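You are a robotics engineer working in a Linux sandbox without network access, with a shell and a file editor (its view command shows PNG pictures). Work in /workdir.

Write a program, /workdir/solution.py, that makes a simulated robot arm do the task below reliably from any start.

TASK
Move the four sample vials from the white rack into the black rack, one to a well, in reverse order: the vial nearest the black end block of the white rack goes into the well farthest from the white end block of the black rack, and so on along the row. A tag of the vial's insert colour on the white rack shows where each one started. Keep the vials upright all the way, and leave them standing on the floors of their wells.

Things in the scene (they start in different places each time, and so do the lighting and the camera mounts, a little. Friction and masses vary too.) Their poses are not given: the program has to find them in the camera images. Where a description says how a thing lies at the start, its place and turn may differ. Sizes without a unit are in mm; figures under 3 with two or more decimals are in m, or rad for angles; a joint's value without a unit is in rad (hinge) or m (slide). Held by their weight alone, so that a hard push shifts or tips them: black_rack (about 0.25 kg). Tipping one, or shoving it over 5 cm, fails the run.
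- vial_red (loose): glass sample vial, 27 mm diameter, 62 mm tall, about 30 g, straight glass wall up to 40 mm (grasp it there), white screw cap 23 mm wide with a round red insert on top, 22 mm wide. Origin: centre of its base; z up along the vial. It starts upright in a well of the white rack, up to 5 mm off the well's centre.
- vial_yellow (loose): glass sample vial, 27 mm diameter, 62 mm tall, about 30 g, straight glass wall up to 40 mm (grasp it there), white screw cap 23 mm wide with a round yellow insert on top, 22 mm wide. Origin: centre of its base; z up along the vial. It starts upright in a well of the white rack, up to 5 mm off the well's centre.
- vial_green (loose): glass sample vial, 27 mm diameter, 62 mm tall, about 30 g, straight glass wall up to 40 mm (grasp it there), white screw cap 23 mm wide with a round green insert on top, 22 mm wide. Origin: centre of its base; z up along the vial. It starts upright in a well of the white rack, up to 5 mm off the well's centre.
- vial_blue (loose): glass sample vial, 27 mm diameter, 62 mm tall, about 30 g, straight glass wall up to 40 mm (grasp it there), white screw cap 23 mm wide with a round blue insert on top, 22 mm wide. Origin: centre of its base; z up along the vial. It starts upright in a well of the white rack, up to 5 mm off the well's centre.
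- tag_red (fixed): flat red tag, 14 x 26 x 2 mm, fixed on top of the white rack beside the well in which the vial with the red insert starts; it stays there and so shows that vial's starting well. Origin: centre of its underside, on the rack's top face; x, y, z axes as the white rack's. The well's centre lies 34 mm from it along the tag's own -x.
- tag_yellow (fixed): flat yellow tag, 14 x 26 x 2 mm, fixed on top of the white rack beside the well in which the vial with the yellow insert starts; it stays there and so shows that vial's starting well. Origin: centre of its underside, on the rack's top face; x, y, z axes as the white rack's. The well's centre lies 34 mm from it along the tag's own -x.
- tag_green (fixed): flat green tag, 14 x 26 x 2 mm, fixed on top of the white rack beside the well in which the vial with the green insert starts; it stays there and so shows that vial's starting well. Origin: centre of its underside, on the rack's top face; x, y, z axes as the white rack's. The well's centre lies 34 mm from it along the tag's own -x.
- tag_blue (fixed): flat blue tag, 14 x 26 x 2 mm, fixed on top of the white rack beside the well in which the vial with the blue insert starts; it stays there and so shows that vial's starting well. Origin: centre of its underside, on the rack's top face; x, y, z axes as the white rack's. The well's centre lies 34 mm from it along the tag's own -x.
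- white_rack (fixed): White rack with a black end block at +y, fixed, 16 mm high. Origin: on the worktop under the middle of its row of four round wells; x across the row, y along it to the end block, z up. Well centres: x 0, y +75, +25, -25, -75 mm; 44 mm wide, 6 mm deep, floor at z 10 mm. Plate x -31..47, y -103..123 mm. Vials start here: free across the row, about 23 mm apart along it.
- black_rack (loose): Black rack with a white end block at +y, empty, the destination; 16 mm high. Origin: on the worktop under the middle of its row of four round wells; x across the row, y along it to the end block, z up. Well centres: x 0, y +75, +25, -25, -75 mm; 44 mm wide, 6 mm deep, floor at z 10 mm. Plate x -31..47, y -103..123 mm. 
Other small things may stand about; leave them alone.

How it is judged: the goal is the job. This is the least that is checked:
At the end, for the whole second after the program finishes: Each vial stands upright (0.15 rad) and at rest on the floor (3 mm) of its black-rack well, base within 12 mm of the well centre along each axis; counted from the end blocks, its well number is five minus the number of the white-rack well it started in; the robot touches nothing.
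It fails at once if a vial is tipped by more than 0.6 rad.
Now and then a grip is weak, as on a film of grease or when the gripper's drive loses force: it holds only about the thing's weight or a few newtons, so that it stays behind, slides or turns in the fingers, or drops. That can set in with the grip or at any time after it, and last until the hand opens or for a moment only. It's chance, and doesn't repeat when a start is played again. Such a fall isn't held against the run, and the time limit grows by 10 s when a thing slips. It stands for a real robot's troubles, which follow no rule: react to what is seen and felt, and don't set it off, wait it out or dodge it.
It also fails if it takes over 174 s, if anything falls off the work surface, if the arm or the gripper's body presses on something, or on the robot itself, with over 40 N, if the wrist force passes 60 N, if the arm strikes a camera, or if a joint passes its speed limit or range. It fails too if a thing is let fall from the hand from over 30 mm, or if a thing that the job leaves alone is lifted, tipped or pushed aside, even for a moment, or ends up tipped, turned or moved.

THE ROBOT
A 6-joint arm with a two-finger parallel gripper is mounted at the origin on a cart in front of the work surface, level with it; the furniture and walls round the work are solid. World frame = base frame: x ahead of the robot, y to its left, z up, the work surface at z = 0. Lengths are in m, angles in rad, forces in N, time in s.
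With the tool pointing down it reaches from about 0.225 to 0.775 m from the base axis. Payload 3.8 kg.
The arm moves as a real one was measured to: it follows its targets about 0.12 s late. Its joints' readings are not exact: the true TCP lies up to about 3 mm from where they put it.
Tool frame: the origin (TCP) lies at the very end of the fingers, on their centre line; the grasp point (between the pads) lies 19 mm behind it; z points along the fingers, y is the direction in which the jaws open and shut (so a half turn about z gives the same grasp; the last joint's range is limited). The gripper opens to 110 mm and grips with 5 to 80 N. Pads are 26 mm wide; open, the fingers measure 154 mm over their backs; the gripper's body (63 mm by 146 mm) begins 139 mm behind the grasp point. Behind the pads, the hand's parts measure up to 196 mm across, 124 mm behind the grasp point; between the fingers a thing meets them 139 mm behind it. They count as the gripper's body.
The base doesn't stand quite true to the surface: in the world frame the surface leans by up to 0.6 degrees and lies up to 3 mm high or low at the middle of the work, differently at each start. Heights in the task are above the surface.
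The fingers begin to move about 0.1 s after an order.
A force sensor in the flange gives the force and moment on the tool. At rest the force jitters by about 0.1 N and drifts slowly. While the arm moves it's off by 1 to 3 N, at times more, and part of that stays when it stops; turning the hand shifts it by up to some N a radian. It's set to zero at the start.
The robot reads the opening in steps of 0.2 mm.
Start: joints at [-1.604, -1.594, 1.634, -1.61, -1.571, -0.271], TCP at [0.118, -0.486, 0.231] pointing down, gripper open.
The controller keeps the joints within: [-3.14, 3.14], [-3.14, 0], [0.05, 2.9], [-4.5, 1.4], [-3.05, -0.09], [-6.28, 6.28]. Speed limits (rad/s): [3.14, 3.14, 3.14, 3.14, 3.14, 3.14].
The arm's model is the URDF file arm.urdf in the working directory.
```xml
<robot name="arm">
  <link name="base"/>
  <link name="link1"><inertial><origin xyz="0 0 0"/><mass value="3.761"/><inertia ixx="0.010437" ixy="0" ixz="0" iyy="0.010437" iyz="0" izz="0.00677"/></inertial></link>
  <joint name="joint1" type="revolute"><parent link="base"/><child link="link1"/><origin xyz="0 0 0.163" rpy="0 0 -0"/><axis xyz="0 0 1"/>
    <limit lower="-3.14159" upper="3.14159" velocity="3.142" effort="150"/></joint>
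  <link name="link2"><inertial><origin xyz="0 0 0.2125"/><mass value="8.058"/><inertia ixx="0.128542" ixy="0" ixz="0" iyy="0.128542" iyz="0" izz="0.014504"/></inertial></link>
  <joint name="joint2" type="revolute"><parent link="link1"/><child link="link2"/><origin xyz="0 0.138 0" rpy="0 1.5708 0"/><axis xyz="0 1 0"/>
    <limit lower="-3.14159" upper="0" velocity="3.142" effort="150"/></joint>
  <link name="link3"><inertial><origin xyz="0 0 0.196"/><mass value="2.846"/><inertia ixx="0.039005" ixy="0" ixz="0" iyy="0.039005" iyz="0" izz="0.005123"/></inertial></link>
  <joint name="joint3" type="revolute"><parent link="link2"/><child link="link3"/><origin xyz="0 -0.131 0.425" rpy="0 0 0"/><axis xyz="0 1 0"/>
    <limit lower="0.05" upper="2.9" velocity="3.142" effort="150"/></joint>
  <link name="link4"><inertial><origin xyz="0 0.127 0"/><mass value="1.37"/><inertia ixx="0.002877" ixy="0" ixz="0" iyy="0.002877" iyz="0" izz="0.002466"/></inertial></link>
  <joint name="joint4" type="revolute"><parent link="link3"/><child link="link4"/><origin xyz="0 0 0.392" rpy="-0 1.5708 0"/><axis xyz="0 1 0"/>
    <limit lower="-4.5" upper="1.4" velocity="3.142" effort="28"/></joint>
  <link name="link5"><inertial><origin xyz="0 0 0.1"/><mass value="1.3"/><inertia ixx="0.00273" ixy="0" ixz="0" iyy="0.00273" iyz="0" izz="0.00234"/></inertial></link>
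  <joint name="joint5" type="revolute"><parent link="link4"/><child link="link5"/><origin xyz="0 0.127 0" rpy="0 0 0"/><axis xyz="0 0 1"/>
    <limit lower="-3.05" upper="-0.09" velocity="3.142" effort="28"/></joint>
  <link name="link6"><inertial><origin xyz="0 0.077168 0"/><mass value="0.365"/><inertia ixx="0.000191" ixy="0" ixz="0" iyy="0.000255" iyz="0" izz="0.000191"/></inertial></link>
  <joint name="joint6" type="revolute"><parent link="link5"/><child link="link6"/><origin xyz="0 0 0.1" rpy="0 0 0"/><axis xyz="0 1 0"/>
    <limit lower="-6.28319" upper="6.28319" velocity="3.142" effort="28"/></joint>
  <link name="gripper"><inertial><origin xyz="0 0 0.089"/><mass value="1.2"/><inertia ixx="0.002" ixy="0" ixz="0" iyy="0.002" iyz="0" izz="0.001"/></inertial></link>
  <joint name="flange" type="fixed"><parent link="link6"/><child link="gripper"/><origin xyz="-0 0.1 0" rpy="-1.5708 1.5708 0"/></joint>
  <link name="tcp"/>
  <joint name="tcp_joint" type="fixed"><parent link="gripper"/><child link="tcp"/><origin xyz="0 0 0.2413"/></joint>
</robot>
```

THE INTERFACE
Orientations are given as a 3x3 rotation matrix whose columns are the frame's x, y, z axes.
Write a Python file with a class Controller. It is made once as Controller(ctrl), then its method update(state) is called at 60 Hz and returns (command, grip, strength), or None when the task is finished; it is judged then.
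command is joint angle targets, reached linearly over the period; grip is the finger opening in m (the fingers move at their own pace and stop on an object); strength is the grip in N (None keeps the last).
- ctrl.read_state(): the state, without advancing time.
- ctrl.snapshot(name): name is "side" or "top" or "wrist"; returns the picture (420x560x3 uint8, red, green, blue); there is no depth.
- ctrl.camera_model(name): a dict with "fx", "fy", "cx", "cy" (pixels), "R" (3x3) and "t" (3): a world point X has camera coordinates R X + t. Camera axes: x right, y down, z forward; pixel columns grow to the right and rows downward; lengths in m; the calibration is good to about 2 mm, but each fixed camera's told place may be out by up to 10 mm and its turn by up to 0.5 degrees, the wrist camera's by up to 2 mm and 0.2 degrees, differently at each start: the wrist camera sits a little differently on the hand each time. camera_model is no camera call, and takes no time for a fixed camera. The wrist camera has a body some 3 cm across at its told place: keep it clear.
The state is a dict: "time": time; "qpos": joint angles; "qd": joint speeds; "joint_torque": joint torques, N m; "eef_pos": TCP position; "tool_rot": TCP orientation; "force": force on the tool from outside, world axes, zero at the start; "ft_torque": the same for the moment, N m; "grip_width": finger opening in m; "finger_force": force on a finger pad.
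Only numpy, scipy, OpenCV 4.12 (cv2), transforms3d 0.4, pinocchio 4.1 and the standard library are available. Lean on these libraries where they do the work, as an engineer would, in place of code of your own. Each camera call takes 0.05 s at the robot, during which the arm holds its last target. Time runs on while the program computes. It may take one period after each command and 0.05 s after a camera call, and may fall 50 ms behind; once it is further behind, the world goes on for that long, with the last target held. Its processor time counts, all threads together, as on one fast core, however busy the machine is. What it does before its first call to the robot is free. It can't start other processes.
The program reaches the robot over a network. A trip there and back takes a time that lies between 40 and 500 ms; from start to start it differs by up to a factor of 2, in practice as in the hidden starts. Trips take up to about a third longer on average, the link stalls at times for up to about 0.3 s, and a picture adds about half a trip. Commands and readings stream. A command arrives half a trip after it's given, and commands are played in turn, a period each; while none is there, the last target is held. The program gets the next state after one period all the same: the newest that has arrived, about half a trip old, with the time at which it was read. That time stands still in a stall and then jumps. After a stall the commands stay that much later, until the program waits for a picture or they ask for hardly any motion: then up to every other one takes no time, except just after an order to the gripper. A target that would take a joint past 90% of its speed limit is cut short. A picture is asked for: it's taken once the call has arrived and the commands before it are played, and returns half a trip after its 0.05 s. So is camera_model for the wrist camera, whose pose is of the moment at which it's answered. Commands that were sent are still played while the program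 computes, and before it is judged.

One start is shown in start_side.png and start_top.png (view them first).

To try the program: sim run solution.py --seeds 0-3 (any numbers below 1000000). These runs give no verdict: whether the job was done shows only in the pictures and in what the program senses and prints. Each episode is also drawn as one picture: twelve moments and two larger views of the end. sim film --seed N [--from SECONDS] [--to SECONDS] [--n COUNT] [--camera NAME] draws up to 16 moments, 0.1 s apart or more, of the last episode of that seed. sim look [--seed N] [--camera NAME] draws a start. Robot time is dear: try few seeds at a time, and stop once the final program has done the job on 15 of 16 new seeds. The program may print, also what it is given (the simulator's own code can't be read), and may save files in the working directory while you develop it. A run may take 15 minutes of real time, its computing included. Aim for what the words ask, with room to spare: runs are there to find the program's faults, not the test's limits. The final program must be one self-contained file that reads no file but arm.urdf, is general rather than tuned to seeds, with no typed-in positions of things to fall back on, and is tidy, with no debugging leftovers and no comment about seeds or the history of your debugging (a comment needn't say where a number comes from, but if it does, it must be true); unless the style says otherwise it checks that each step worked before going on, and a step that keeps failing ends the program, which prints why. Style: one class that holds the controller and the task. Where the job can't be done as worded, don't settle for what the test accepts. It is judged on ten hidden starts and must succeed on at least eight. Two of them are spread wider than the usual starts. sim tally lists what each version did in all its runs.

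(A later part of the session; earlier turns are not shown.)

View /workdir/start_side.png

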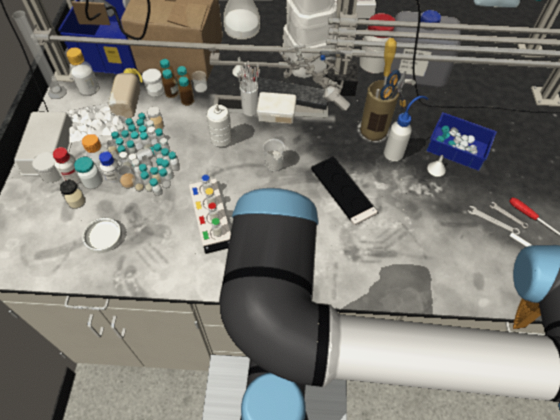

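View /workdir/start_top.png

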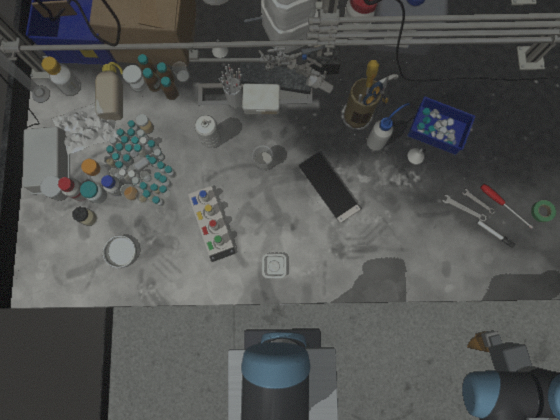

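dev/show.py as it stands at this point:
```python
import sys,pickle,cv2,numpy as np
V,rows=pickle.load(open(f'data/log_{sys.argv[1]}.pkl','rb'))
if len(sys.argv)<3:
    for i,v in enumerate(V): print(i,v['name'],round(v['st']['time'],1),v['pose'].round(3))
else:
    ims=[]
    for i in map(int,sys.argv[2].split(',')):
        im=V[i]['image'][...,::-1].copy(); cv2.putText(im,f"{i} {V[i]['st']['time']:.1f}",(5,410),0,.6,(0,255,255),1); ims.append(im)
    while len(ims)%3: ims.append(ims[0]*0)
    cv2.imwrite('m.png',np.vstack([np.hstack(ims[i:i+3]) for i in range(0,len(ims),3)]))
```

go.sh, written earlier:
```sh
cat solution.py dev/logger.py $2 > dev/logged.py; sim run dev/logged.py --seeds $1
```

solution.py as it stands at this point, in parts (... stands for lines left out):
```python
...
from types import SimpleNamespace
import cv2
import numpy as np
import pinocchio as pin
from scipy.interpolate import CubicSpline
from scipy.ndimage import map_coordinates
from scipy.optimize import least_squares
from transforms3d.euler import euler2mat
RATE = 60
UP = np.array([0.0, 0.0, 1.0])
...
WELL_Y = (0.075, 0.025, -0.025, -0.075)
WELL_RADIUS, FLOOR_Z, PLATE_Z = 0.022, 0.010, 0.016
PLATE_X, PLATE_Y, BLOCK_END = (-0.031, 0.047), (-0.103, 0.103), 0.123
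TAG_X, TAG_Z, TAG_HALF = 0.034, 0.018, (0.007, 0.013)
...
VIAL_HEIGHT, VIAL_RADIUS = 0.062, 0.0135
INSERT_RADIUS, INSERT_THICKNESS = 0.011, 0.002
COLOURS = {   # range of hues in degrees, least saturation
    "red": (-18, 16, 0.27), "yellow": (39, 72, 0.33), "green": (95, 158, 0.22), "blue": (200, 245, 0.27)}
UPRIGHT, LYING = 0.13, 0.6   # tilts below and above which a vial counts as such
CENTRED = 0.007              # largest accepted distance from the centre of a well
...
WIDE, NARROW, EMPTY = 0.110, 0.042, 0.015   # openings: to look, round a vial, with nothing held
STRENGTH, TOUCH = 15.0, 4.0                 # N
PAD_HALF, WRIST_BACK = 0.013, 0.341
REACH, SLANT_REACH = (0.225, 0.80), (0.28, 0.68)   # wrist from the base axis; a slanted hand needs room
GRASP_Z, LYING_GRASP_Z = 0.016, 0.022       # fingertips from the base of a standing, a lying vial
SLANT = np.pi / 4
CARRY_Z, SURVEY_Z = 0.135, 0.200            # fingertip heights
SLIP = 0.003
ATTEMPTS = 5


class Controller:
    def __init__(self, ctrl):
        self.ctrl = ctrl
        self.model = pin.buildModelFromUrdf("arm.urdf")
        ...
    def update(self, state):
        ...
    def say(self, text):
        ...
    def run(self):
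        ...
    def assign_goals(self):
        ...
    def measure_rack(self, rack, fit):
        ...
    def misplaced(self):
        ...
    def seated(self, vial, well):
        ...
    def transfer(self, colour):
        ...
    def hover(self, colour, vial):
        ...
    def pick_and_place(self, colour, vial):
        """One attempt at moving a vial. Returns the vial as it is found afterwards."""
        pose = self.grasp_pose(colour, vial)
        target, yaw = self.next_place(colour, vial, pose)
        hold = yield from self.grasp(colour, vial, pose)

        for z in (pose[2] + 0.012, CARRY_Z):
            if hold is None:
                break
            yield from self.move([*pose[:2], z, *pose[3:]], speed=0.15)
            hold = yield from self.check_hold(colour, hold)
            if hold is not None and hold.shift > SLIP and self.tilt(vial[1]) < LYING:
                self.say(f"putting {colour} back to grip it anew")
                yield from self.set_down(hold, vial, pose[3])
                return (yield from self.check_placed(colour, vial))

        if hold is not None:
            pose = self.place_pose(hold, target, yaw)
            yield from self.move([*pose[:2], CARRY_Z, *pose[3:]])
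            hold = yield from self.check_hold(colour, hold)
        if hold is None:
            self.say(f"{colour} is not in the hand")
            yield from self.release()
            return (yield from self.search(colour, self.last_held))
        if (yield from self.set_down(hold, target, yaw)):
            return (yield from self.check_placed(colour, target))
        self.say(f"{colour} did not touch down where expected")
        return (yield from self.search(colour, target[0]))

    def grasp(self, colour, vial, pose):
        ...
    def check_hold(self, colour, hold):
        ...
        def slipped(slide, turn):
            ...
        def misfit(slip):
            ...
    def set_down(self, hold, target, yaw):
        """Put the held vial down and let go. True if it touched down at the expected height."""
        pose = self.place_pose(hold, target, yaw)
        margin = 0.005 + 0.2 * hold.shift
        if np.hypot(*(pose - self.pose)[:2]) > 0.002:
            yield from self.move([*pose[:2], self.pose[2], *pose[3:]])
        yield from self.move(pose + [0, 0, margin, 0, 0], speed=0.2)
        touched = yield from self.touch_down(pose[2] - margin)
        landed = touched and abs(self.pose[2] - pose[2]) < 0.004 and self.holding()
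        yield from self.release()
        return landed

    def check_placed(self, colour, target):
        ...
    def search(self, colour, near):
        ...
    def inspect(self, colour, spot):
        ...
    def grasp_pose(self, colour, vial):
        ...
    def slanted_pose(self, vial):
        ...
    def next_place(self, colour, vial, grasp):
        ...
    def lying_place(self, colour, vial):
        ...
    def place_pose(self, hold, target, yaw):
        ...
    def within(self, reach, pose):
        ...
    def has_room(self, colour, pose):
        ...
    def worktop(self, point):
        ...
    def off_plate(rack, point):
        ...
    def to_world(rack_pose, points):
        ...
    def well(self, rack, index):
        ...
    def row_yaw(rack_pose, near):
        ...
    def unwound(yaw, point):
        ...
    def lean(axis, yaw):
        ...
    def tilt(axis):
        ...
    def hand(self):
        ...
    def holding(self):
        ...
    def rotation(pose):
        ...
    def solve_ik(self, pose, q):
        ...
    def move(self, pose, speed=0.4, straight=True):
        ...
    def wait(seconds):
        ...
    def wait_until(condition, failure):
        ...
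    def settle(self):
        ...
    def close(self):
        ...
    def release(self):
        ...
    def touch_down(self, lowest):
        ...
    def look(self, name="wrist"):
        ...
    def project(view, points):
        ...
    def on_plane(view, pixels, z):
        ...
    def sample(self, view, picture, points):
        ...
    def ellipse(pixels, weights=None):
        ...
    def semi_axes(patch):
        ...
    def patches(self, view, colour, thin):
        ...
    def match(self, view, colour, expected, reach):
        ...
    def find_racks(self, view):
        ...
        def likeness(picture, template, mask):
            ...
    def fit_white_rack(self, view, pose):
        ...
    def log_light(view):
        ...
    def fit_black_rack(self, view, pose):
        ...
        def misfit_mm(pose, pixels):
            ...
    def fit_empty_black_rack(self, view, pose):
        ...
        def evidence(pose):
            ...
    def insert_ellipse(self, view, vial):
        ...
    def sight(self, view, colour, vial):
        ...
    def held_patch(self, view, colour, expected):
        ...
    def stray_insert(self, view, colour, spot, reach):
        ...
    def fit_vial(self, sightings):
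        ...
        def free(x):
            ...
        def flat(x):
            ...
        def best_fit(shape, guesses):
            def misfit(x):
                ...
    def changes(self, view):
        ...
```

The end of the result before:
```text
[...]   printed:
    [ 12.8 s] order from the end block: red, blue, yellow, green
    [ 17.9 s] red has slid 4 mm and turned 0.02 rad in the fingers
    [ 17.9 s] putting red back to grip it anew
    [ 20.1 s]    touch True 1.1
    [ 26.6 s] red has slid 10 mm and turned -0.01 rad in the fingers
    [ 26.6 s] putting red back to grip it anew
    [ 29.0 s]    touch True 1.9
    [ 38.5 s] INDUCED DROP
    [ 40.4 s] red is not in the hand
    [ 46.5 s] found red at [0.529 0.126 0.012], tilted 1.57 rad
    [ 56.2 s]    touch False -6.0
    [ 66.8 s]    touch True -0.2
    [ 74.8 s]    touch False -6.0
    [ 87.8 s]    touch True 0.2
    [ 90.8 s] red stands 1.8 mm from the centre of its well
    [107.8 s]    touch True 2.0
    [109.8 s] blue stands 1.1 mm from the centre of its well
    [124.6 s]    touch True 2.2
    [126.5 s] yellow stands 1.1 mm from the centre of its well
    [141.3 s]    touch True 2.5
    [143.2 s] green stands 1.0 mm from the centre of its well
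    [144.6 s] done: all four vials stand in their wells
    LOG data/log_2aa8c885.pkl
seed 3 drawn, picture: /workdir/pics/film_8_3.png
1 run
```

```bash
cd /workdir; python3 dev/show.py 2aa8c885 | head -45;  python3 dev/show.py 2aa8c885 6,7,10,11,12,15; python3 - <<'E'
exec(open('dev/off.py').read())
c,V,r=load('2aa8c885')
print(r[(r[:,0]>15.5)&(r[:,0]<30)][::20][:,[0,3,6,7,8,9]])
for i in (6,7,10,11,12,15,16,17): print(i,c.patches(V[i],'red',False))
E
sim film --seed 3 --from 52 --to 92 --n 16 --camera wrist
```

View /workdir/m.png

```text
0 top 0.8 [ 0.118 -0.486  0.231  1.809  0.   ]
1 wrist 7.0 [ 0.552  0.228  0.2   -0.524  0.   ]
2 wrist 8.3 [ 0.559  0.239  0.135 -0.549  0.   ]
3 wrist 11.5 [ 0.524 -0.292  0.2   -1.047  0.   ]
4 wrist 12.8 [ 0.528 -0.285  0.135 -1.037  0.   ]
5 wrist 14.2 [ 0.49  -0.221  0.135 -1.037  0.   ]
6 wrist 16.8 [ 0.489 -0.218  0.025 -1.037  0.   ]
7 wrist 17.9 [ 0.489 -0.218  0.037 -1.037  0.   ]
8 wrist 22.0 [ 0.489 -0.218  0.135 -1.037  0.016]
9 wrist 23.0 [ 0.488 -0.218  0.135 -1.037  0.   ]
10 wrist 25.6 [ 0.489 -0.218  0.025 -1.037  0.   ]
11 wrist 26.6 [ 0.489 -0.218  0.037 -1.037  0.   ]
12 wrist 30.9 [ 0.489 -0.219  0.135 -1.037 -0.011]
13 wrist 31.9 [ 0.489 -0.219  0.135 -1.037  0.   ]
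14 wrist 34.4 [ 0.489 -0.219  0.025 -1.037  0.   ]
15 wrist 35.4 [ 0.489 -0.219  0.037 -1.037  0.   ]
16 wrist 37.3 [ 0.489 -0.219  0.135 -1.037  0.   ]
17 wrist 40.4 [ 0.495  0.278  0.135 -0.551 -0.   ]
18 wrist 43.4 [ 0.553  0.147  0.2   -0.551  0.   ]
19 wrist 44.7 [ 0.553  0.066  0.2   -0.551  0.   ]
20 wrist 46.5 [ 0.706  0.191  0.2   -0.551  0.   ]
21 wrist 51.9 [0.547 0.141 0.135 3.825 0.   ]
22 wrist 57.3 [0.546 0.141 0.004 3.825 0.   ]
23 wrist 58.3 [0.546 0.141 0.016 3.825 0.   ]
24 wrist 60.5 [0.546 0.141 0.135 3.825 0.   ]
25 wrist 63.4 [ 0.55   0.122  0.135  1.525 -0.   ]
26 wrist 69.0 [ 0.55   0.122  0.135  1.525 -0.   ]
27 wrist 70.5 [ 0.551  0.125  0.135  1.525 -0.785]
28 wrist 75.9 [ 0.553  0.123  0.012  1.525 -0.785]
29 wrist 76.9 [ 0.553  0.123  0.024  1.525 -0.785]
30 wrist 79.0 [ 0.553  0.123  0.135  1.525 -0.785]
31 wrist 84.7 [0.494 0.278 0.135 4.771 0.785]
32 wrist 90.8 [0.495 0.278 0.135 4.771 0.   ]
33 wrist 96.5 [ 0.515 -0.264  0.135 -1.037  0.   ]
34 wrist 99.0 [ 0.517 -0.264  0.025 -1.037  0.   ]
35 wrist 100.0 [ 0.517 -0.264  0.037 -1.037  0.   ]
36 wrist 101.9 [ 0.517 -0.264  0.135 -1.037  0.   ]
37 wrist 105.0 [ 0.538  0.252  0.135 -0.551 -0.   ]
38 wrist 109.8 [ 0.538  0.252  0.135 -0.551 -0.   ]
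39 wrist 113.1 [ 0.541 -0.307  0.135 -1.037  0.   ]
40 wrist 115.8 [ 0.54  -0.31   0.025 -1.037  0.   ]
41 wrist 116.8 [ 0.54  -0.31   0.037 -1.037  0.   ]
42 wrist 118.7 [ 0.54  -0.31   0.135 -1.037  0.   ]
43 wrist 121.9 [ 0.58   0.226  0.135 -0.551 -0.   ]
44 wrist 126.5 [ 0.58   0.226  0.135 -0.551 -0.   ]
[[15.5167  0.032  -0.9094  0.042   0.      0.042 ]
 [15.875   0.0253 -0.0731  0.042   0.      0.    ]
 [16.1917  0.0253  0.5859  0.0242 14.989   0.    ]
 [16.925   0.0253  0.3464  0.0242 14.9928  0.    ]
 [17.25    0.0272 -2.0199  0.0242 14.9916  0.    ]
 [18.      0.0372 -1.0243  0.0233 14.9977  0.    ]
 [18.3333  0.0361 -0.2486  0.0233 14.9977  0.    ]
 [18.6583  0.0347 -0.8792  0.0233 14.9978  0.    ]
 [18.9583  0.0341 -0.588   0.0233 14.9976  0.    ]
 [19.3417  0.0323 -0.3245  0.0233 14.9977  0.    ]
 [19.6667  0.0306 -0.5492  0.0233 14.9977  0.    ]
 [20.0083  0.0297 12.6566  0.0233 15.0191  0.    ]
 [20.3333  0.0298  5.4427  0.0233 15.0118  0.042 ]
 [20.6667  0.0301 -0.2585  0.0416  0.      0.042 ]
 [20.9917  0.0307 -0.9648  0.042   0.      0.042 ]
 [21.325   0.0774 -2.6143  0.042   0.      0.042 ]
 [21.6667  0.1329  0.7477  0.042   0.      0.042 ]
 [22.3667  0.135  -0.5266  0.042   0.      0.042 ]
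 [23.0917  0.135  -0.3177  0.042   0.      0.042 ]
 [23.425   0.1344 -0.3094  0.042   0.      0.042 ]
 [23.7667  0.1075  0.4104  0.042   0.      0.042 ]
 [24.1     0.0465 -0.6112  0.042   0.      0.042 ]
 [24.3917  0.0258 -0.3935  0.042   0.      0.042 ]
 [24.7583  0.0253 -0.0386  0.042   0.      0.    ]
 [25.0833  0.0253  0.1525  0.0238 14.9942  0.    ]
 [25.825   0.0253  0.1315  0.0257  1.8254  0.    ]
 [26.1667  0.034   0.275   0.0255  1.8254  0.    ]
 [26.8667  0.0372 -0.9722  0.0227 14.9992  0.    ]
 [27.2     0.0415 -1.2083  0.0227 14.9993  0.    ]
 [27.5083  0.042  -0.9818  0.0227 14.9992  0.    ]
 [27.8667  0.041  -0.8848  0.0227 14.9991  0.    ]
 [28.2     0.0394 -0.8415  0.0227 14.9993  0.    ]
 [28.55    0.0377 -0.6459  0.0227 14.9991  0.    ]
 [28.8833  0.0366 10.1509  0.0227 15.0159  0.    ]
 [29.1833  0.0367  6.8988  0.0227 15.0096  0.042 ]
 [29.5333  0.037  -0.1541  0.0411  0.      0.042 ]
 [29.8583  0.037  -0.4454  0.042   0.      0.042 ]]
6 [array([335.4752, 228.836 ,  11.334 ,   1.0823,   8.6557]), array([285.6456, 265.0671,  19.7508,   0.0389,  18.7727])]
7 [array([332.7584, 226.4244,  10.8395,   0.8987,  10.4116]), array([286.1395, 261.7708,  19.4661,  -0.0057,  18.3327])]
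10 [array([335.7586, 228.8032,  11.3512,   1.1652,   8.3169]), array([285.5397, 264.8711,  19.6715,   0.0426,  18.7948])]
11 [array([332.9376, 226.8395,  10.9356,   0.8858,  10.5665]), array([285.4196, 258.945 ,  19.1013,   0.0049,  17.5119])]
12 [array([318.4063, 205.8171,   7.9303,  -0.1909,  14.4487]), array([283.3781, 217.3214,  12.3689,   0.0066,  12.1821])]
15 [array([332.8721, 226.0024,  10.9299,   0.7883,  10.8197]), array([285.3686, 264.8577,  19.9969,   0.0543,  18.7256])]
16 [array([318.2364, 207.0276,   7.8166,  -0.2121,  14.591 ]), array([285.3911, 264.949 ,  19.8841,   0.018 ,  18.8808])]
17 []
picture: /workdir/pics/part_0_3.png
```

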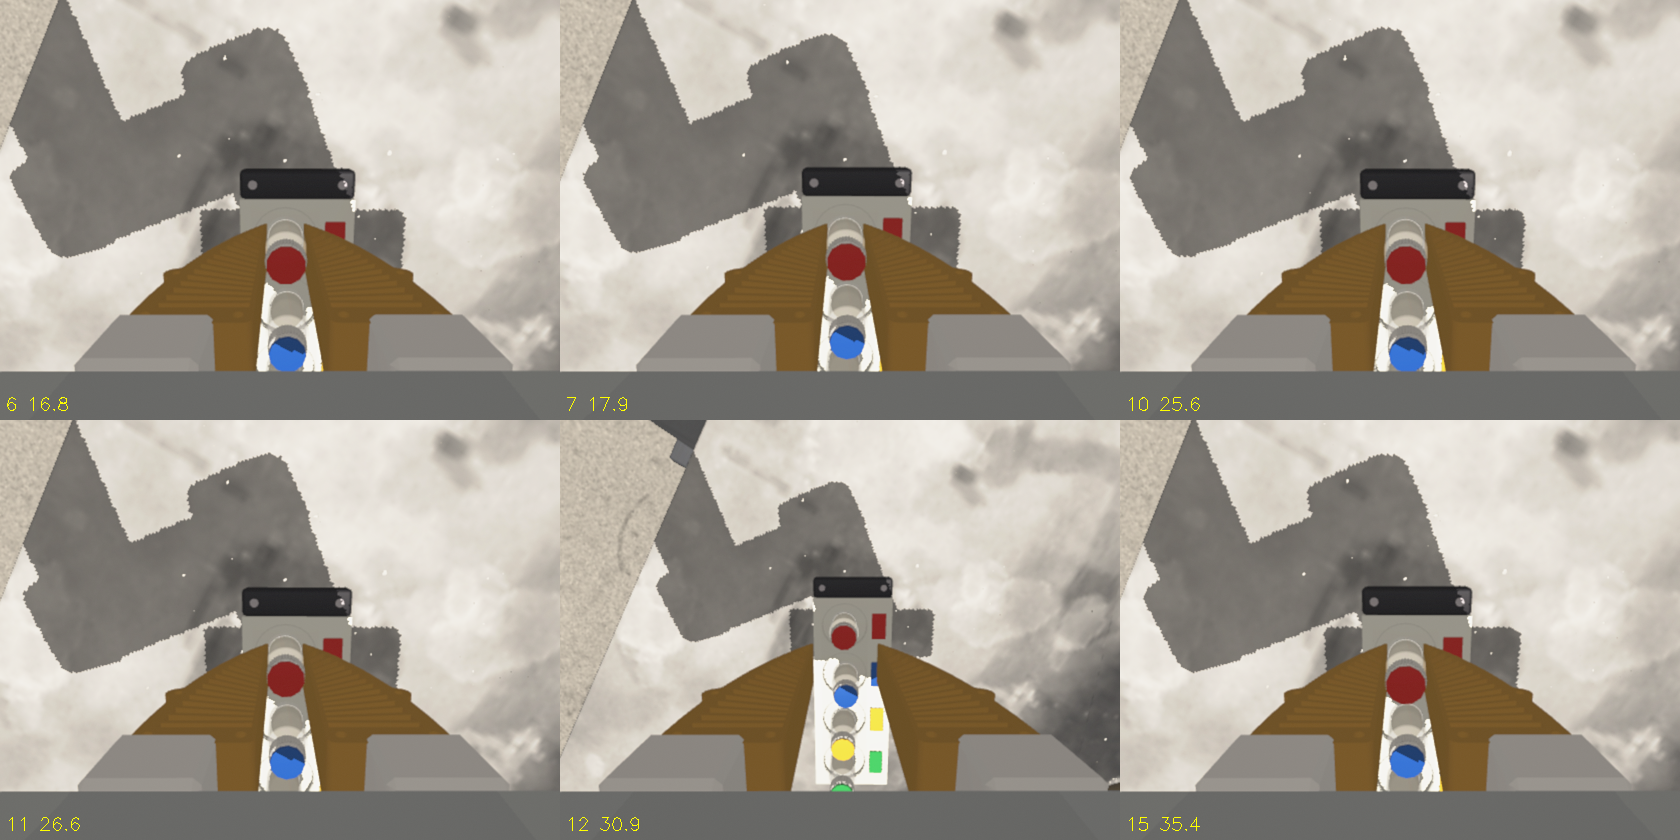

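View /workdir/pics/part_0_3.png

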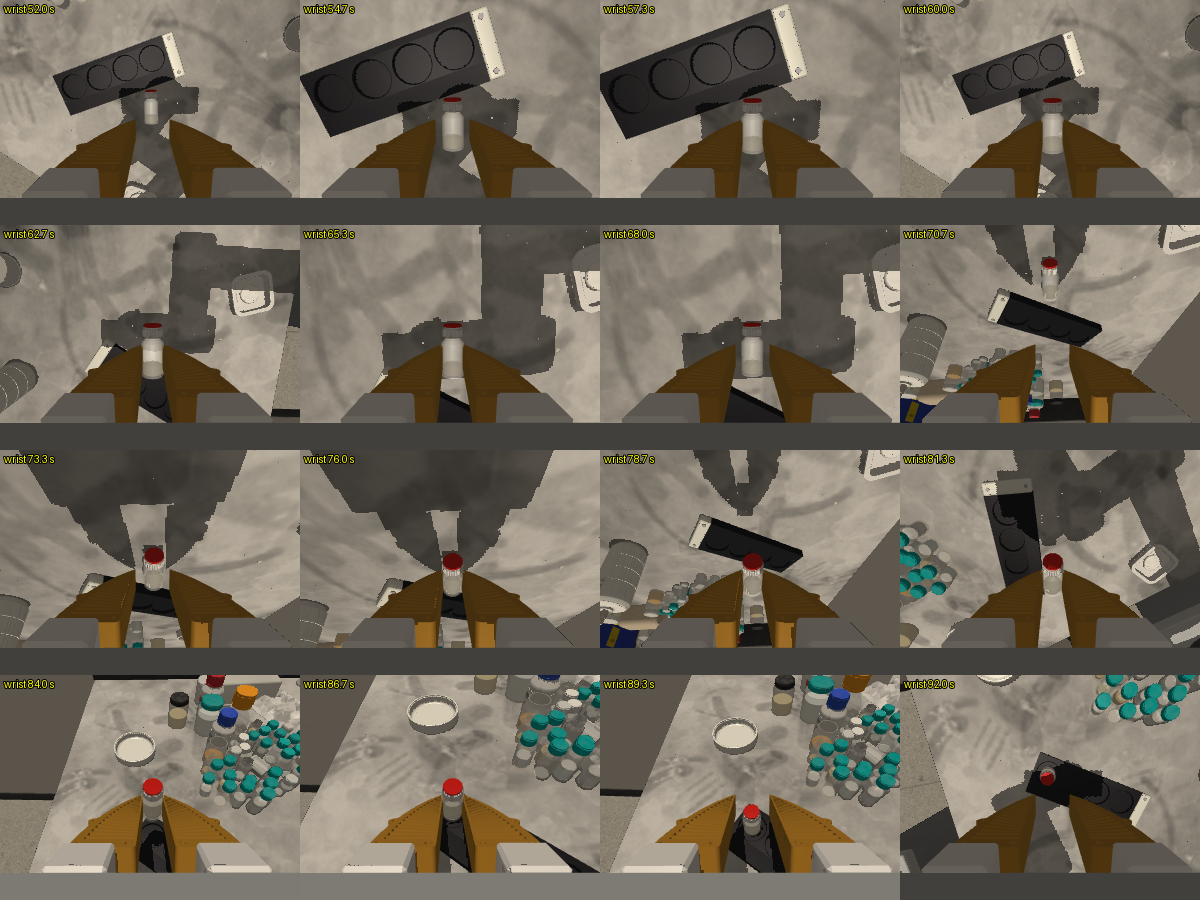

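```bash
cd /workdir; python3 - <<'E'
exec(open('dev/ed.py').read())
rep('ATTEMPTS = 5','ATTEMPTS = 8')
rep('''            if hold is not None and hold.shift > SLIP and self.tilt(vial[1]) < LYING:
                self.say(f"putting {colour} back to grip it anew")
''','''            weak = self.state["finger_force"] < STRENGTH / 2
            if hold is not None and (weak or hold.shift > SLIP) and self.tilt(vial[1]) < LYING:
                self.say(f"the grip on {colour} is not sound; putting it back to grip it anew")
''')
rep('''            pose = self.place_pose(hold, target, yaw)
            yield from self.move([*pose[:2], CARRY_Z, *pose[3:]])
''','''            pose = self.place_pose(hold, target, yaw)
            yield from self.move([*pose[:2], CARRY_Z, *pose[3:]], speed=0.35)
''')
save()
E
sh dev/go.sh 100-105 | grep -v 'drawn'
```

```text
seed 100: ran (85.86 s, 0.9 s of it while the program computed)
  peaks (forces smoothed over 0.04 s; joint_speed as a share of its limit): {'wrist_N': 17.59, 'joint_speed': 0.58}
  printed:
    [ 11.7 s] order from the end block: green, red, yellow, blue
    [ 25.6 s]    touch True 0.2
    [ 27.6 s] green stands 0.7 mm from the centre of its well
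    [ 43.7 s]    touch True 0.3
    [ 45.8 s] red stands 0.6 mm from the centre of its well
    [ 62.1 s]    touch True 0.4
    [ 64.2 s] yellow stands 0.5 mm from the centre of its well
    [ 80.9 s]    touch True 0.6
    [ 83.0 s] blue stands 0.7 mm from the centre of its well
    [ 84.4 s] done: all four vials stand in their wells
    LOG data/log_f27665b9.pkl
seed 101: ran (167.58 s, 1.48 s of it while the program computed)
  peaks (forces smoothed over 0.04 s; joint_speed as a share of its limit): {'wrist_N': 21.9, 'joint_speed': 0.58}
  printed:
    [ 12.2 s] order from the end block: blue, yellow, green, red
    [ 25.4 s]    touch False -5.0
    [ 26.8 s] blue did not touch down where expected
    [ 32.3 s] found blue at [0.591 0.061 0.013], tilted 0.37 rad
    [ 44.6 s]    touch True 0.2
    [ 52.0 s] found blue at [0.556 0.036 0.021], tilted 1.41 rad
    [ 60.8 s]    touch False -6.0
    [ 73.0 s]    touch True -1.0
    [ 81.3 s]    touch False -6.0
    [ 96.7 s]    touch True -1.8
    [ 99.8 s] blue stands 1.5 mm from the centre of its well
    [109.6 s] yellow has slid 12 mm and turned 0.02 rad in the fingers
    [109.6 s] the grip on yellow is not sound; putting it back to grip it anew
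    [113.7 s]    touch False -7.4
    [128.3 s]    touch True 1.8
    [130.4 s] yellow stands 1.6 mm from the centre of its well
    [144.8 s]    touch True 1.6
    [146.9 s] green stands 1.5 mm from the centre of its well
    [162.4 s]    touch True 1.4
    [164.6 s] red stands 1.3 mm from the centre of its well
    [166.1 s] done: all four vials stand in their wells
    LOG data/log_cc548ba4.pkl
seed 102: stopped at 194.01 s: out of time (194.01 s, 1.96 s of it while the program computed)
  peaks (forces smoothed over 0.04 s; joint_speed as a share of its limit): {'wrist_N': 19.37, 'joint_speed': 0.59}
  printed:
    [ 12.0 s] order from the end block: red, yellow, blue, green
    [ 25.1 s]    touch True 1.0
    [ 27.2 s] red stands 1.1 mm from the centre of its well
    [ 33.6 s] yellow has slid 12 mm and turned -0.01 rad in the fingers
    [ 33.6 s] the grip on yellow is not sound; putting it back to grip it anew
    [ 37.6 s]    touch False -7.3
    [ 52.0 s]    touch True 1.3
    [ 54.0 s] yellow stands 1.3 mm from the centre of its well
    [ 68.6 s]    touch False -5.0
    [ 70.0 s] blue did not touch down where expected
    [ 75.1 s] found blue at [ 0.513 -0.123  0.012], tilted 0.39 rad
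    [ 86.1 s]    touch True 5.0
    [ 87.4 s] blue did not touch down where expected
    [104.7 s] found blue at [ 0.488 -0.091  0.017], tilted 1.40 rad
    [110.8 s]    touch False -6.0
    [113.1 s] blue has slid -1 mm and turned -0.02 rad in the fingers
    [115.0 s] blue has slid -1 mm and turned -0.04 rad in the fingers
    [119.7 s] blue has slid -1 mm and turned -0.03 rad in the fingers
    [123.2 s]    touch True -0.2
    [130.9 s] found blue at [ 0.567 -0.098  0.009], tilted 1.57 rad
    [137.1 s]    touch False -6.0
    [153.8 s]    touch True 1.6
    [172.8 s]    touch True 1.5
    [174.8 s] blue stands 1.3 mm from the centre of its well
    [188.1 s]    touch True 2.1
    [190.1 s] green stands 1.5 mm from the centre of its well
seed 103: ran (80.13 s, 0.87 s of it while the program computed)
  peaks (forces smoothed over 0.04 s; joint_speed as a share of its limit): {'wrist_N': 20.16, 'joint_speed': 0.59}
  printed:
    [ 12.3 s] order from the end block: red, blue, yellow, green
    [ 25.1 s]    touch True 1.4
    [ 27.0 s] red stands 1.2 mm from the centre of its well
    [ 41.5 s]    touch True 1.0
    [ 43.5 s] blue stands 1.0 mm from the centre of its well
    [ 58.2 s]    touch True 0.6
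    [ 60.2 s] yellow stands 0.8 mm from the centre of its well
    [ 75.3 s]    touch True 0.1
    [ 77.4 s] green stands 0.4 mm from the centre of its well
    [ 78.7 s] done: all four vials stand in their wells
    LOG data/log_c8f92b83.pkl
seed 104: ran (78.31 s, 0.91 s of it while the program computed)
  peaks (forces smoothed over 0.04 s; joint_speed as a share of its limit): {'wrist_N': 15.12, 'joint_speed': 0.59}
  printed:
    [ 10.5 s] order from the end block: yellow, red, green, blue
    [ 23.2 s]    touch True 0.1
    [ 25.1 s] yellow stands 0.3 mm from the centre of its well
    [ 40.0 s]    touch True -0.2
    [ 41.9 s] red stands 0.2 mm from the centre of its well
    [ 56.9 s]    touch True -0.4
    [ 58.8 s] green stands 0.2 mm from the centre of its well
    [ 73.7 s]    touch True -0.6
    [ 75.6 s] blue stands 0.5 mm from the centre of its well
    [ 76.9 s] done: all four vials stand in their wells
    LOG data/log_8227773b.pkl
seed 105: ran (76.76 s, 0.72 s of it while the program computed)
  peaks (forces smoothed over 0.04 s; joint_speed as a share of its limit): {'wrist_N': 15.41, 'joint_speed': 0.59}
  printed:
    [ 12.1 s] order from the end block: blue, red, green, yellow
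    [ 25.1 s]    touch True 0.5
    [ 26.9 s] blue stands 0.7 mm from the centre of its well
    [ 40.8 s]    touch True 0.5
    [ 42.6 s] red stands 0.9 mm from the centre of its well
    [ 56.4 s]    touch True 0.5
    [ 58.2 s] green stands 0.9 mm from the centre of its well
    [ 72.3 s]    touch True 0.5
    [ 74.1 s] yellow stands 0.6 mm from the centre of its well
    [ 75.4 s] done: all four vials stand in their wells
    LOG data/log_3ad3e9e7.pkl
6 run
```

```bash
cd /workdir; python3 dev/show.py cc548ba4 | sed -n 7,24p;  python3 dev/show.py cc548ba4 9,10,11,12,13,14,15,17,18; python3 - <<'E'
exec(open('dev/off.py').read())
c,V,r=load('cc548ba4')
print(c.black,c.goals)
print(r[(r[:,0]>21)&(r[:,0]<26.5)][::8][:,[0,3,6,7,8,9]])
print(r[(r[:,0]>33.5)&(r[:,0]<46)][::16][:,[0,1,2,3,4,5,6,7,8,9]])
E
sim film --seed 101 --from 22 --to 26.5 --n 16 --camera wrist;sim film --seed 102 --from 65 --to 88 --n 16 --camera wrist; ls -t pics | head -3
```

View /workdir/m.png

```text
6 wrist 16.3 [ 0.52  -0.209  0.027 -0.975  0.   ]
7 wrist 17.4 [ 0.52  -0.209  0.039 -0.975  0.   ]
8 wrist 19.3 [ 0.52  -0.209  0.135 -0.975  0.   ]
9 wrist 21.5 [ 0.571  0.051  0.135  0.735 -0.   ]
10 wrist 28.9 [0.621 0.097 0.2   0.735 0.   ]
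11 wrist 30.4 [0.686 0.022 0.2   0.735 0.   ]
12 wrist 32.3 [0.551 0.18  0.2   0.735 0.   ]
13 wrist 34.3 [ 0.586  0.059  0.135  0.735 -0.349]
14 wrist 37.0 [ 0.586  0.059  0.028  0.735 -0.349]
15 wrist 38.1 [ 0.586  0.059  0.04   0.735 -0.349]
16 wrist 40.1 [ 0.586  0.059  0.135  0.735 -0.349]
17 wrist 41.4 [ 0.571  0.051  0.135  0.735 -0.   ]
18 wrist 46.8 [ 0.571  0.051  0.135  0.735 -0.   ]
19 wrist 48.8 [0.621 0.097 0.2   0.735 0.   ]
20 wrist 50.2 [0.578 0.052 0.2   0.735 0.   ]
21 wrist 52.0 [0.719 0.194 0.2   0.735 0.   ]
22 wrist 56.5 [0.573 0.052 0.135 3.92  0.   ]
23 wrist 62.1 [0.57  0.049 0.016 3.92  0.   ]
namespace(pose=array([ 0.6254,  0.1011, -0.001 ,  5.4544]), yaw=np.float64(0.7353024709205362)) {'blue': array([0.5702, 0.0504, 0.009 ]), 'yellow': array([0.607 , 0.0842, 0.009 ]), 'green': array([0.6439, 0.118 , 0.009 ]), 'red': array([0.6807, 0.1518, 0.009 ])}
[[21.0083  0.135  -1.007   0.024  14.9997  0.    ]
 [21.65    0.1349 -0.5301  0.024  14.9999  0.    ]
 [21.775   0.135  -0.231   0.024  14.9999  0.    ]
 [21.9167  0.1349 -0.2008  0.024  15.0001  0.    ]
 [21.9917  0.1348  0.1337  0.024  14.9999  0.    ]
 [22.1667  0.1287  1.1548  0.024  15.      0.    ]
 [22.3     0.1132  0.8288  0.024  14.9999  0.    ]
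 [22.4417  0.0882  0.5487  0.024  14.9999  0.    ]
 [22.575   0.0629 -0.2758  0.024  15.      0.    ]
 [22.7083  0.0428 -0.5695  0.024  15.      0.    ]
 [22.85    0.0323 -0.5226  0.024  14.9999  0.    ]
 [22.9583  0.0302 -0.2965  0.024  15.      0.    ]
 [23.1083  0.0299 -0.0792  0.024  15.      0.    ]
 [23.2417  0.0298 -0.1989  0.024  15.      0.    ]
 [23.3333  0.0298 -0.2409  0.024  14.9999  0.    ]
 [23.5083  0.0296 -0.2725  0.024  15.      0.    ]
 [23.65    0.0289 -0.3575  0.024  15.      0.    ]
 [23.775   0.0283  0.0105  0.024  15.      0.    ]
 [23.9167  0.0277 -0.3238  0.024  15.      0.    ]
 [24.0333  0.0271 -0.1915  0.024  14.9999  0.    ]
 [24.1667  0.0265  1.8644  0.024  15.0008  0.    ]
 [24.2917  0.0259  1.5441  0.024  15.0012  0.    ]
 [24.4417  0.0253  1.6311  0.024  15.0014  0.    ]
 [24.5333  0.0249  1.4997  0.024  15.0013  0.    ]
 [24.7     0.0241  1.689   0.024  15.0012  0.    ]
 [24.825   0.0234  1.3693  0.024  15.0011  0.    ]
 [24.9583  0.0228  1.5301  0.0242 15.001   0.    ]
 [25.1083  0.022   1.9044  0.0242 15.0007  0.    ]
 [25.2417  0.0214  1.6493  0.0242 15.0005  0.    ]
 [25.375   0.0207  1.5113  0.0242 15.0003  0.    ]
 [25.5167  0.0201  1.3482  0.0242 15.0001  0.042 ]
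 [25.6333  0.02    1.6816  0.0242 15.0001  0.042 ]
 [25.775   0.02    1.4783  0.0242 15.0001  0.042 ]
 [25.9     0.0199  0.185   0.0343  0.      0.042 ]
 [26.0333  0.0199  0.1     0.0416  0.      0.042 ]
 [26.1583  0.0199  0.2492  0.042   0.      0.042 ]
 [26.2917  0.0199  0.0522  0.042   0.      0.042 ]
 [26.4417  0.0201 -0.0168  0.042   0.      0.042 ]]
[[33.5083  0.5702  0.1138  0.164   5.2669 -1.1447 -1.5044  0.042   0.      0.042 ]
 [33.7667  0.5831  0.0684  0.1398  5.4723 -0.9242  0.9929  0.042   0.      0.042 ]
 [34.4667  0.586   0.0588  0.135   4.6745 -0.2606  1.7145  0.042   0.      0.042 ]
 [34.725   0.586   0.0588  0.1347  4.3737  0.0826  1.8407  0.042   0.      0.042 ]
 [35.0417  0.5863  0.0587  0.11    4.2029  0.4423  2.2704  0.042   0.      0.042 ]
 [35.2833  0.5863  0.0587  0.0666  2.888  -1.1147  0.7021  0.042   0.      0.042 ]
 [35.5667  0.5861  0.0587  0.032   5.2546  0.0591  1.0928  0.042   0.      0.042 ]
 [35.8417  0.5862  0.0587  0.0278  4.7745 -0.0486  1.6311  0.042   0.      0.    ]
 [36.0833  0.5863  0.0587  0.0279  4.5052 -0.3478  1.7108  0.042   0.      0.    ]
 [36.375   0.5863  0.0587  0.0278  4.4897 -0.1339  1.6066  0.0227 14.976   0.    ]
 [37.1417  0.5863  0.0587  0.0279  4.6299  0.0945  1.9854  0.0227 14.9759  0.    ]
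 [37.4167  0.5862  0.0587  0.028   4.4856 -0.174   0.8251  0.0227 14.9783  0.    ]
 [38.1917  0.5862  0.0587  0.0398  4.9199 -0.4482  0.9387  0.0227 14.9785  0.    ]
 [38.45    0.5862  0.0587  0.0398  4.6111 -0.5021  1.0933  0.0227 14.9784  0.    ]
 [38.7167  0.5861  0.0587  0.0426  4.653  -0.4017  0.2117  0.0227 14.9786  0.    ]
 [38.975   0.5862  0.0587  0.0644  4.4406 -0.9713 -0.2769  0.0227 14.9785  0.    ]
 [39.2583  0.5864  0.0587  0.1046  5.833  -1.3937  0.2138  0.0227 14.9785  0.    ]
 [39.5167  0.5864  0.0587  0.1301  4.4606 -0.5198  1.9679  0.0227 14.9785  0.    ]
 [40.2917  0.5862  0.0587  0.135   4.7182 -0.4172  0.7784  0.0227 14.9785  0.    ]
 [40.55    0.5854  0.0583  0.1346  3.7809 -0.6939  0.6692  0.0227 14.9788  0.    ]
 [40.825   0.5761  0.0532  0.1345  4.5432  0.995   0.4116  0.0227 14.9801  0.    ]
 [41.5667  0.5713  0.0507  0.1349  4.8    -0.5822 -0.1711  0.0227 14.9812  0.    ]
 [41.8083  0.5713  0.0506  0.1349  4.5454 -0.6002 -0.1338  0.0227 14.9812  0.    ]
 [42.1083  0.5715  0.0506  0.1185  4.4494 -1.1392  1.0767  0.0227 14.981   0.    ]
 [42.3667  0.5715  0.0506  0.0737  4.402   0.0312 -0.7126  0.0227 14.9813  0.    ]
 [42.6083  0.5711  0.0507  0.0379  4.2411 -0.3712 -0.9459  0.0227 14.9814  0.    ]
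 [42.8917  0.5713  0.0507  0.0301  4.6516 -0.4556  0.0189  0.0227 14.9812  0.    ]
 [43.175   0.5713  0.0507  0.0299  4.3808 -0.3687 -0.0851  0.0227 14.9812  0.    ]
 [43.4333  0.5713  0.0507  0.0293  4.5029 -0.6875 -0.517   0.0227 14.9812  0.    ]
 [43.7     0.5713  0.0507  0.028   4.1011 -0.6014 -0.4124  0.0227 14.9812  0.    ]
 [43.925   0.5713  0.0506  0.0269  3.7911 -0.4859 -0.0751  0.0227 14.9813  0.    ]
 [44.2167  0.5714  0.0507  0.0255  4.7491 -0.16    1.52    0.0227 14.968   0.    ]
 [44.5083  0.5718  0.0508  0.0246  4.4818  1.6382  7.5442  0.0227 14.9387  0.    ]
 [44.7417  0.5722  0.0509  0.0239  5.2514  1.9658 10.3767  0.0227 14.9429  0.042 ]
 [45.0417  0.5715  0.0507  0.0252  4.9564 -0.0656  0.9604  0.0231  8.9531  0.042 ]
 [45.2917  0.5713  0.0507  0.0251  4.198  -0.304  -0.2589  0.0418  0.      0.042 ]
 [45.5667  0.5713  0.0507  0.0251  4.3175 -0.4551 -0.1417  0.042   0.      0.042 ]
 [45.8417  0.571   0.0507  0.0391  4.752  -0.071  -0.8342  0.042   0.      0.042 ]]
picture: /workdir/pics/part_1_101.png
picture: /workdir/pics/part_2_102.png
part_2_102.png
part_1_101.png
film_14_105.png
```

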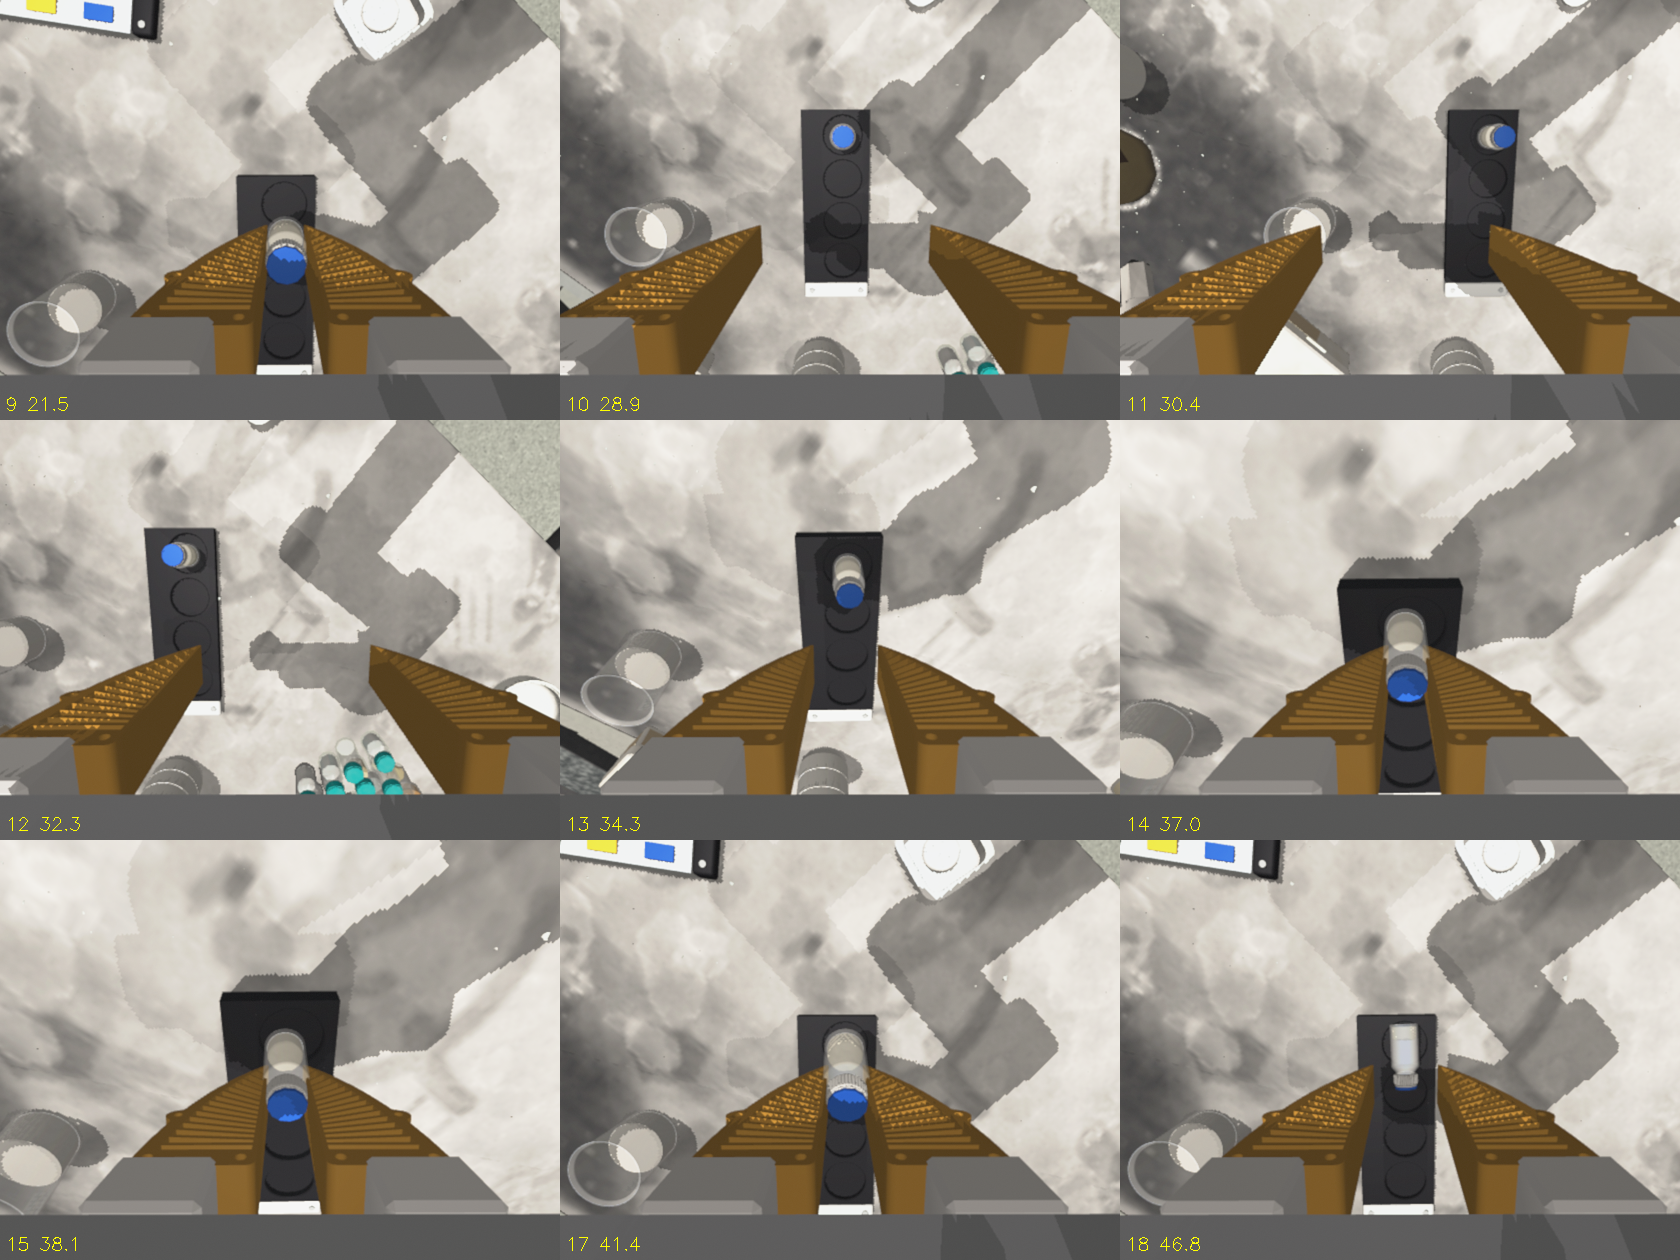

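```bash
cd /workdir; sim film --seed 102 --from 86 --to 138 --n 16 --camera wrist; python3 - <<'E'
exec(open('dev/off.py').read())
c,V,r=load('cc548ba4')
def free(x):
    axis = pin.exp3(np.r_[x[3:5], 0]) @ UP
    return x[:3] - VIAL_HEIGHT * axis, axis
for ids in ((10,11,12),(19,20,21)):
  S=[(V[i],c.stray_insert(V[i],'blue',c.goals['blue'],.25)) for i in ids]
  print([p for _,p in S])
  for t in ((0.05, 0), (1.3, 0), (-1.3, 0), (0, 1.3), (0, -1.3)):
    f=least_squares(lambda x:np.concatenate([c.insert_ellipse(v,free(x))+x[5]*np.array([0,0,1,0,1])-p for v,p in S]),np.r_[c.goals['blue'][:2],.04,t,0],loss='soft_l1',x_scale='jac'); print(f.x[[0,1,2,5]],free(f.x)[1],f.cost,f.nfev)
# in-hand aspect and upright residuals over all logs
import glob
for n in ('f27665b9','cc548ba4','c8f92b83','8227773b','3ad3e9e7'):
    c,V,r=load(n); out=[]
    for v in V:
        if v['name']=='wrist' and v['st']['finger_force']>1 and abs(v['pose'][4])<.5 and .02<v['pose'][2]<.03:
            for col in COLOURS:
                p=c.held_patch(v,col,np.array([284,265,20,0,19.]))
                if p is not None and abs(p[1]-265)<15: out.append((col,round(p[4]/p[2],3).item()))
    print(n,out)
print(c.insert_ellipse(c.hand_camera,(np.array([0,0,.016]),-UP)))
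E
```

View /workdir/pics/part_3_102.png

```text
picture: /workdir/pics/part_3_102.png
[array([282.6265, 136.3062,  10.6575,  -0.0109,  10.9428]), array([384.3439, 136.3137,  10.8265,  -0.3149,  10.9163]), array([171.7352, 134.5878,  10.9367,   0.3116,  11.1176])]
[ 0.5713  0.0523  0.0712 -0.6026] [-0.0486 -0.0318  0.9983] 2.453139459604505 23
[ 0.5713  0.0523  0.0712 -0.6026] [-0.0486 -0.0318  0.9983] 2.4531394638316164 27
[ 0.5713  0.0523  0.0712 -0.6026] [-0.0486 -0.0316  0.9983] 2.453139546423918 25
[ 0.5713  0.0523  0.0712 -0.6026] [-0.0486 -0.0318  0.9983] 2.4531394585494244 27
[ 0.5713  0.0523  0.0712 -0.6026] [-0.0486 -0.0316  0.9983] 2.4531395466370443 25
[array([282.6991, 170.5866,  10.2867,  -0.4224,   1.4598]), array([287.8341, 225.1854,  10.242 ,  -0.2927,   1.358 ]), array([275.0712,  37.1571,  10.2508,  -0.1387,   5.7659])]
[ 0.6     0.0785  0.0313 -0.5155] [0.6997 0.6882 0.1917] 1.9301325867674097 17
[ 0.6037  0.0825  0.0262 -1.1872] [-0.418  -0.4333 -0.7985] 3.525039769564511 32
[ 0.5999  0.0785  0.0672 -2.5626] [ 0.0116  0.0152 -0.9998] 7.659258283685963 44
[ 0.6     0.0785  0.0313 -0.5155] [0.6997 0.6882 0.1917] 1.9301325868845898 26
[ 0.6037  0.0825  0.0262 -1.1872] [-0.418  -0.4333 -0.7985] 3.5250397710815573 30
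f27665b9 [('green', 0.946), ('red', 0.937), ('yellow', 0.943), ('blue', 0.947)]
cc548ba4 [('blue', 0.968), ('blue', 0.835), ('yellow', 0.977), ('yellow', 0.952), ('green', 0.948), ('red', 0.955)]
c8f92b83 [('red', 0.955), ('blue', 0.959), ('yellow', 0.951), ('green', 0.937)]
8227773b [('yellow', 0.946), ('red', 0.916), ('green', 0.934), ('blue', 0.941)]
3ad3e9e7 [('blue', 0.973), ('red', 0.943), ('green', 0.931), ('yellow', 0.94)]
[285.076  265.7094  20.8575  -0.009   20.2859]
```

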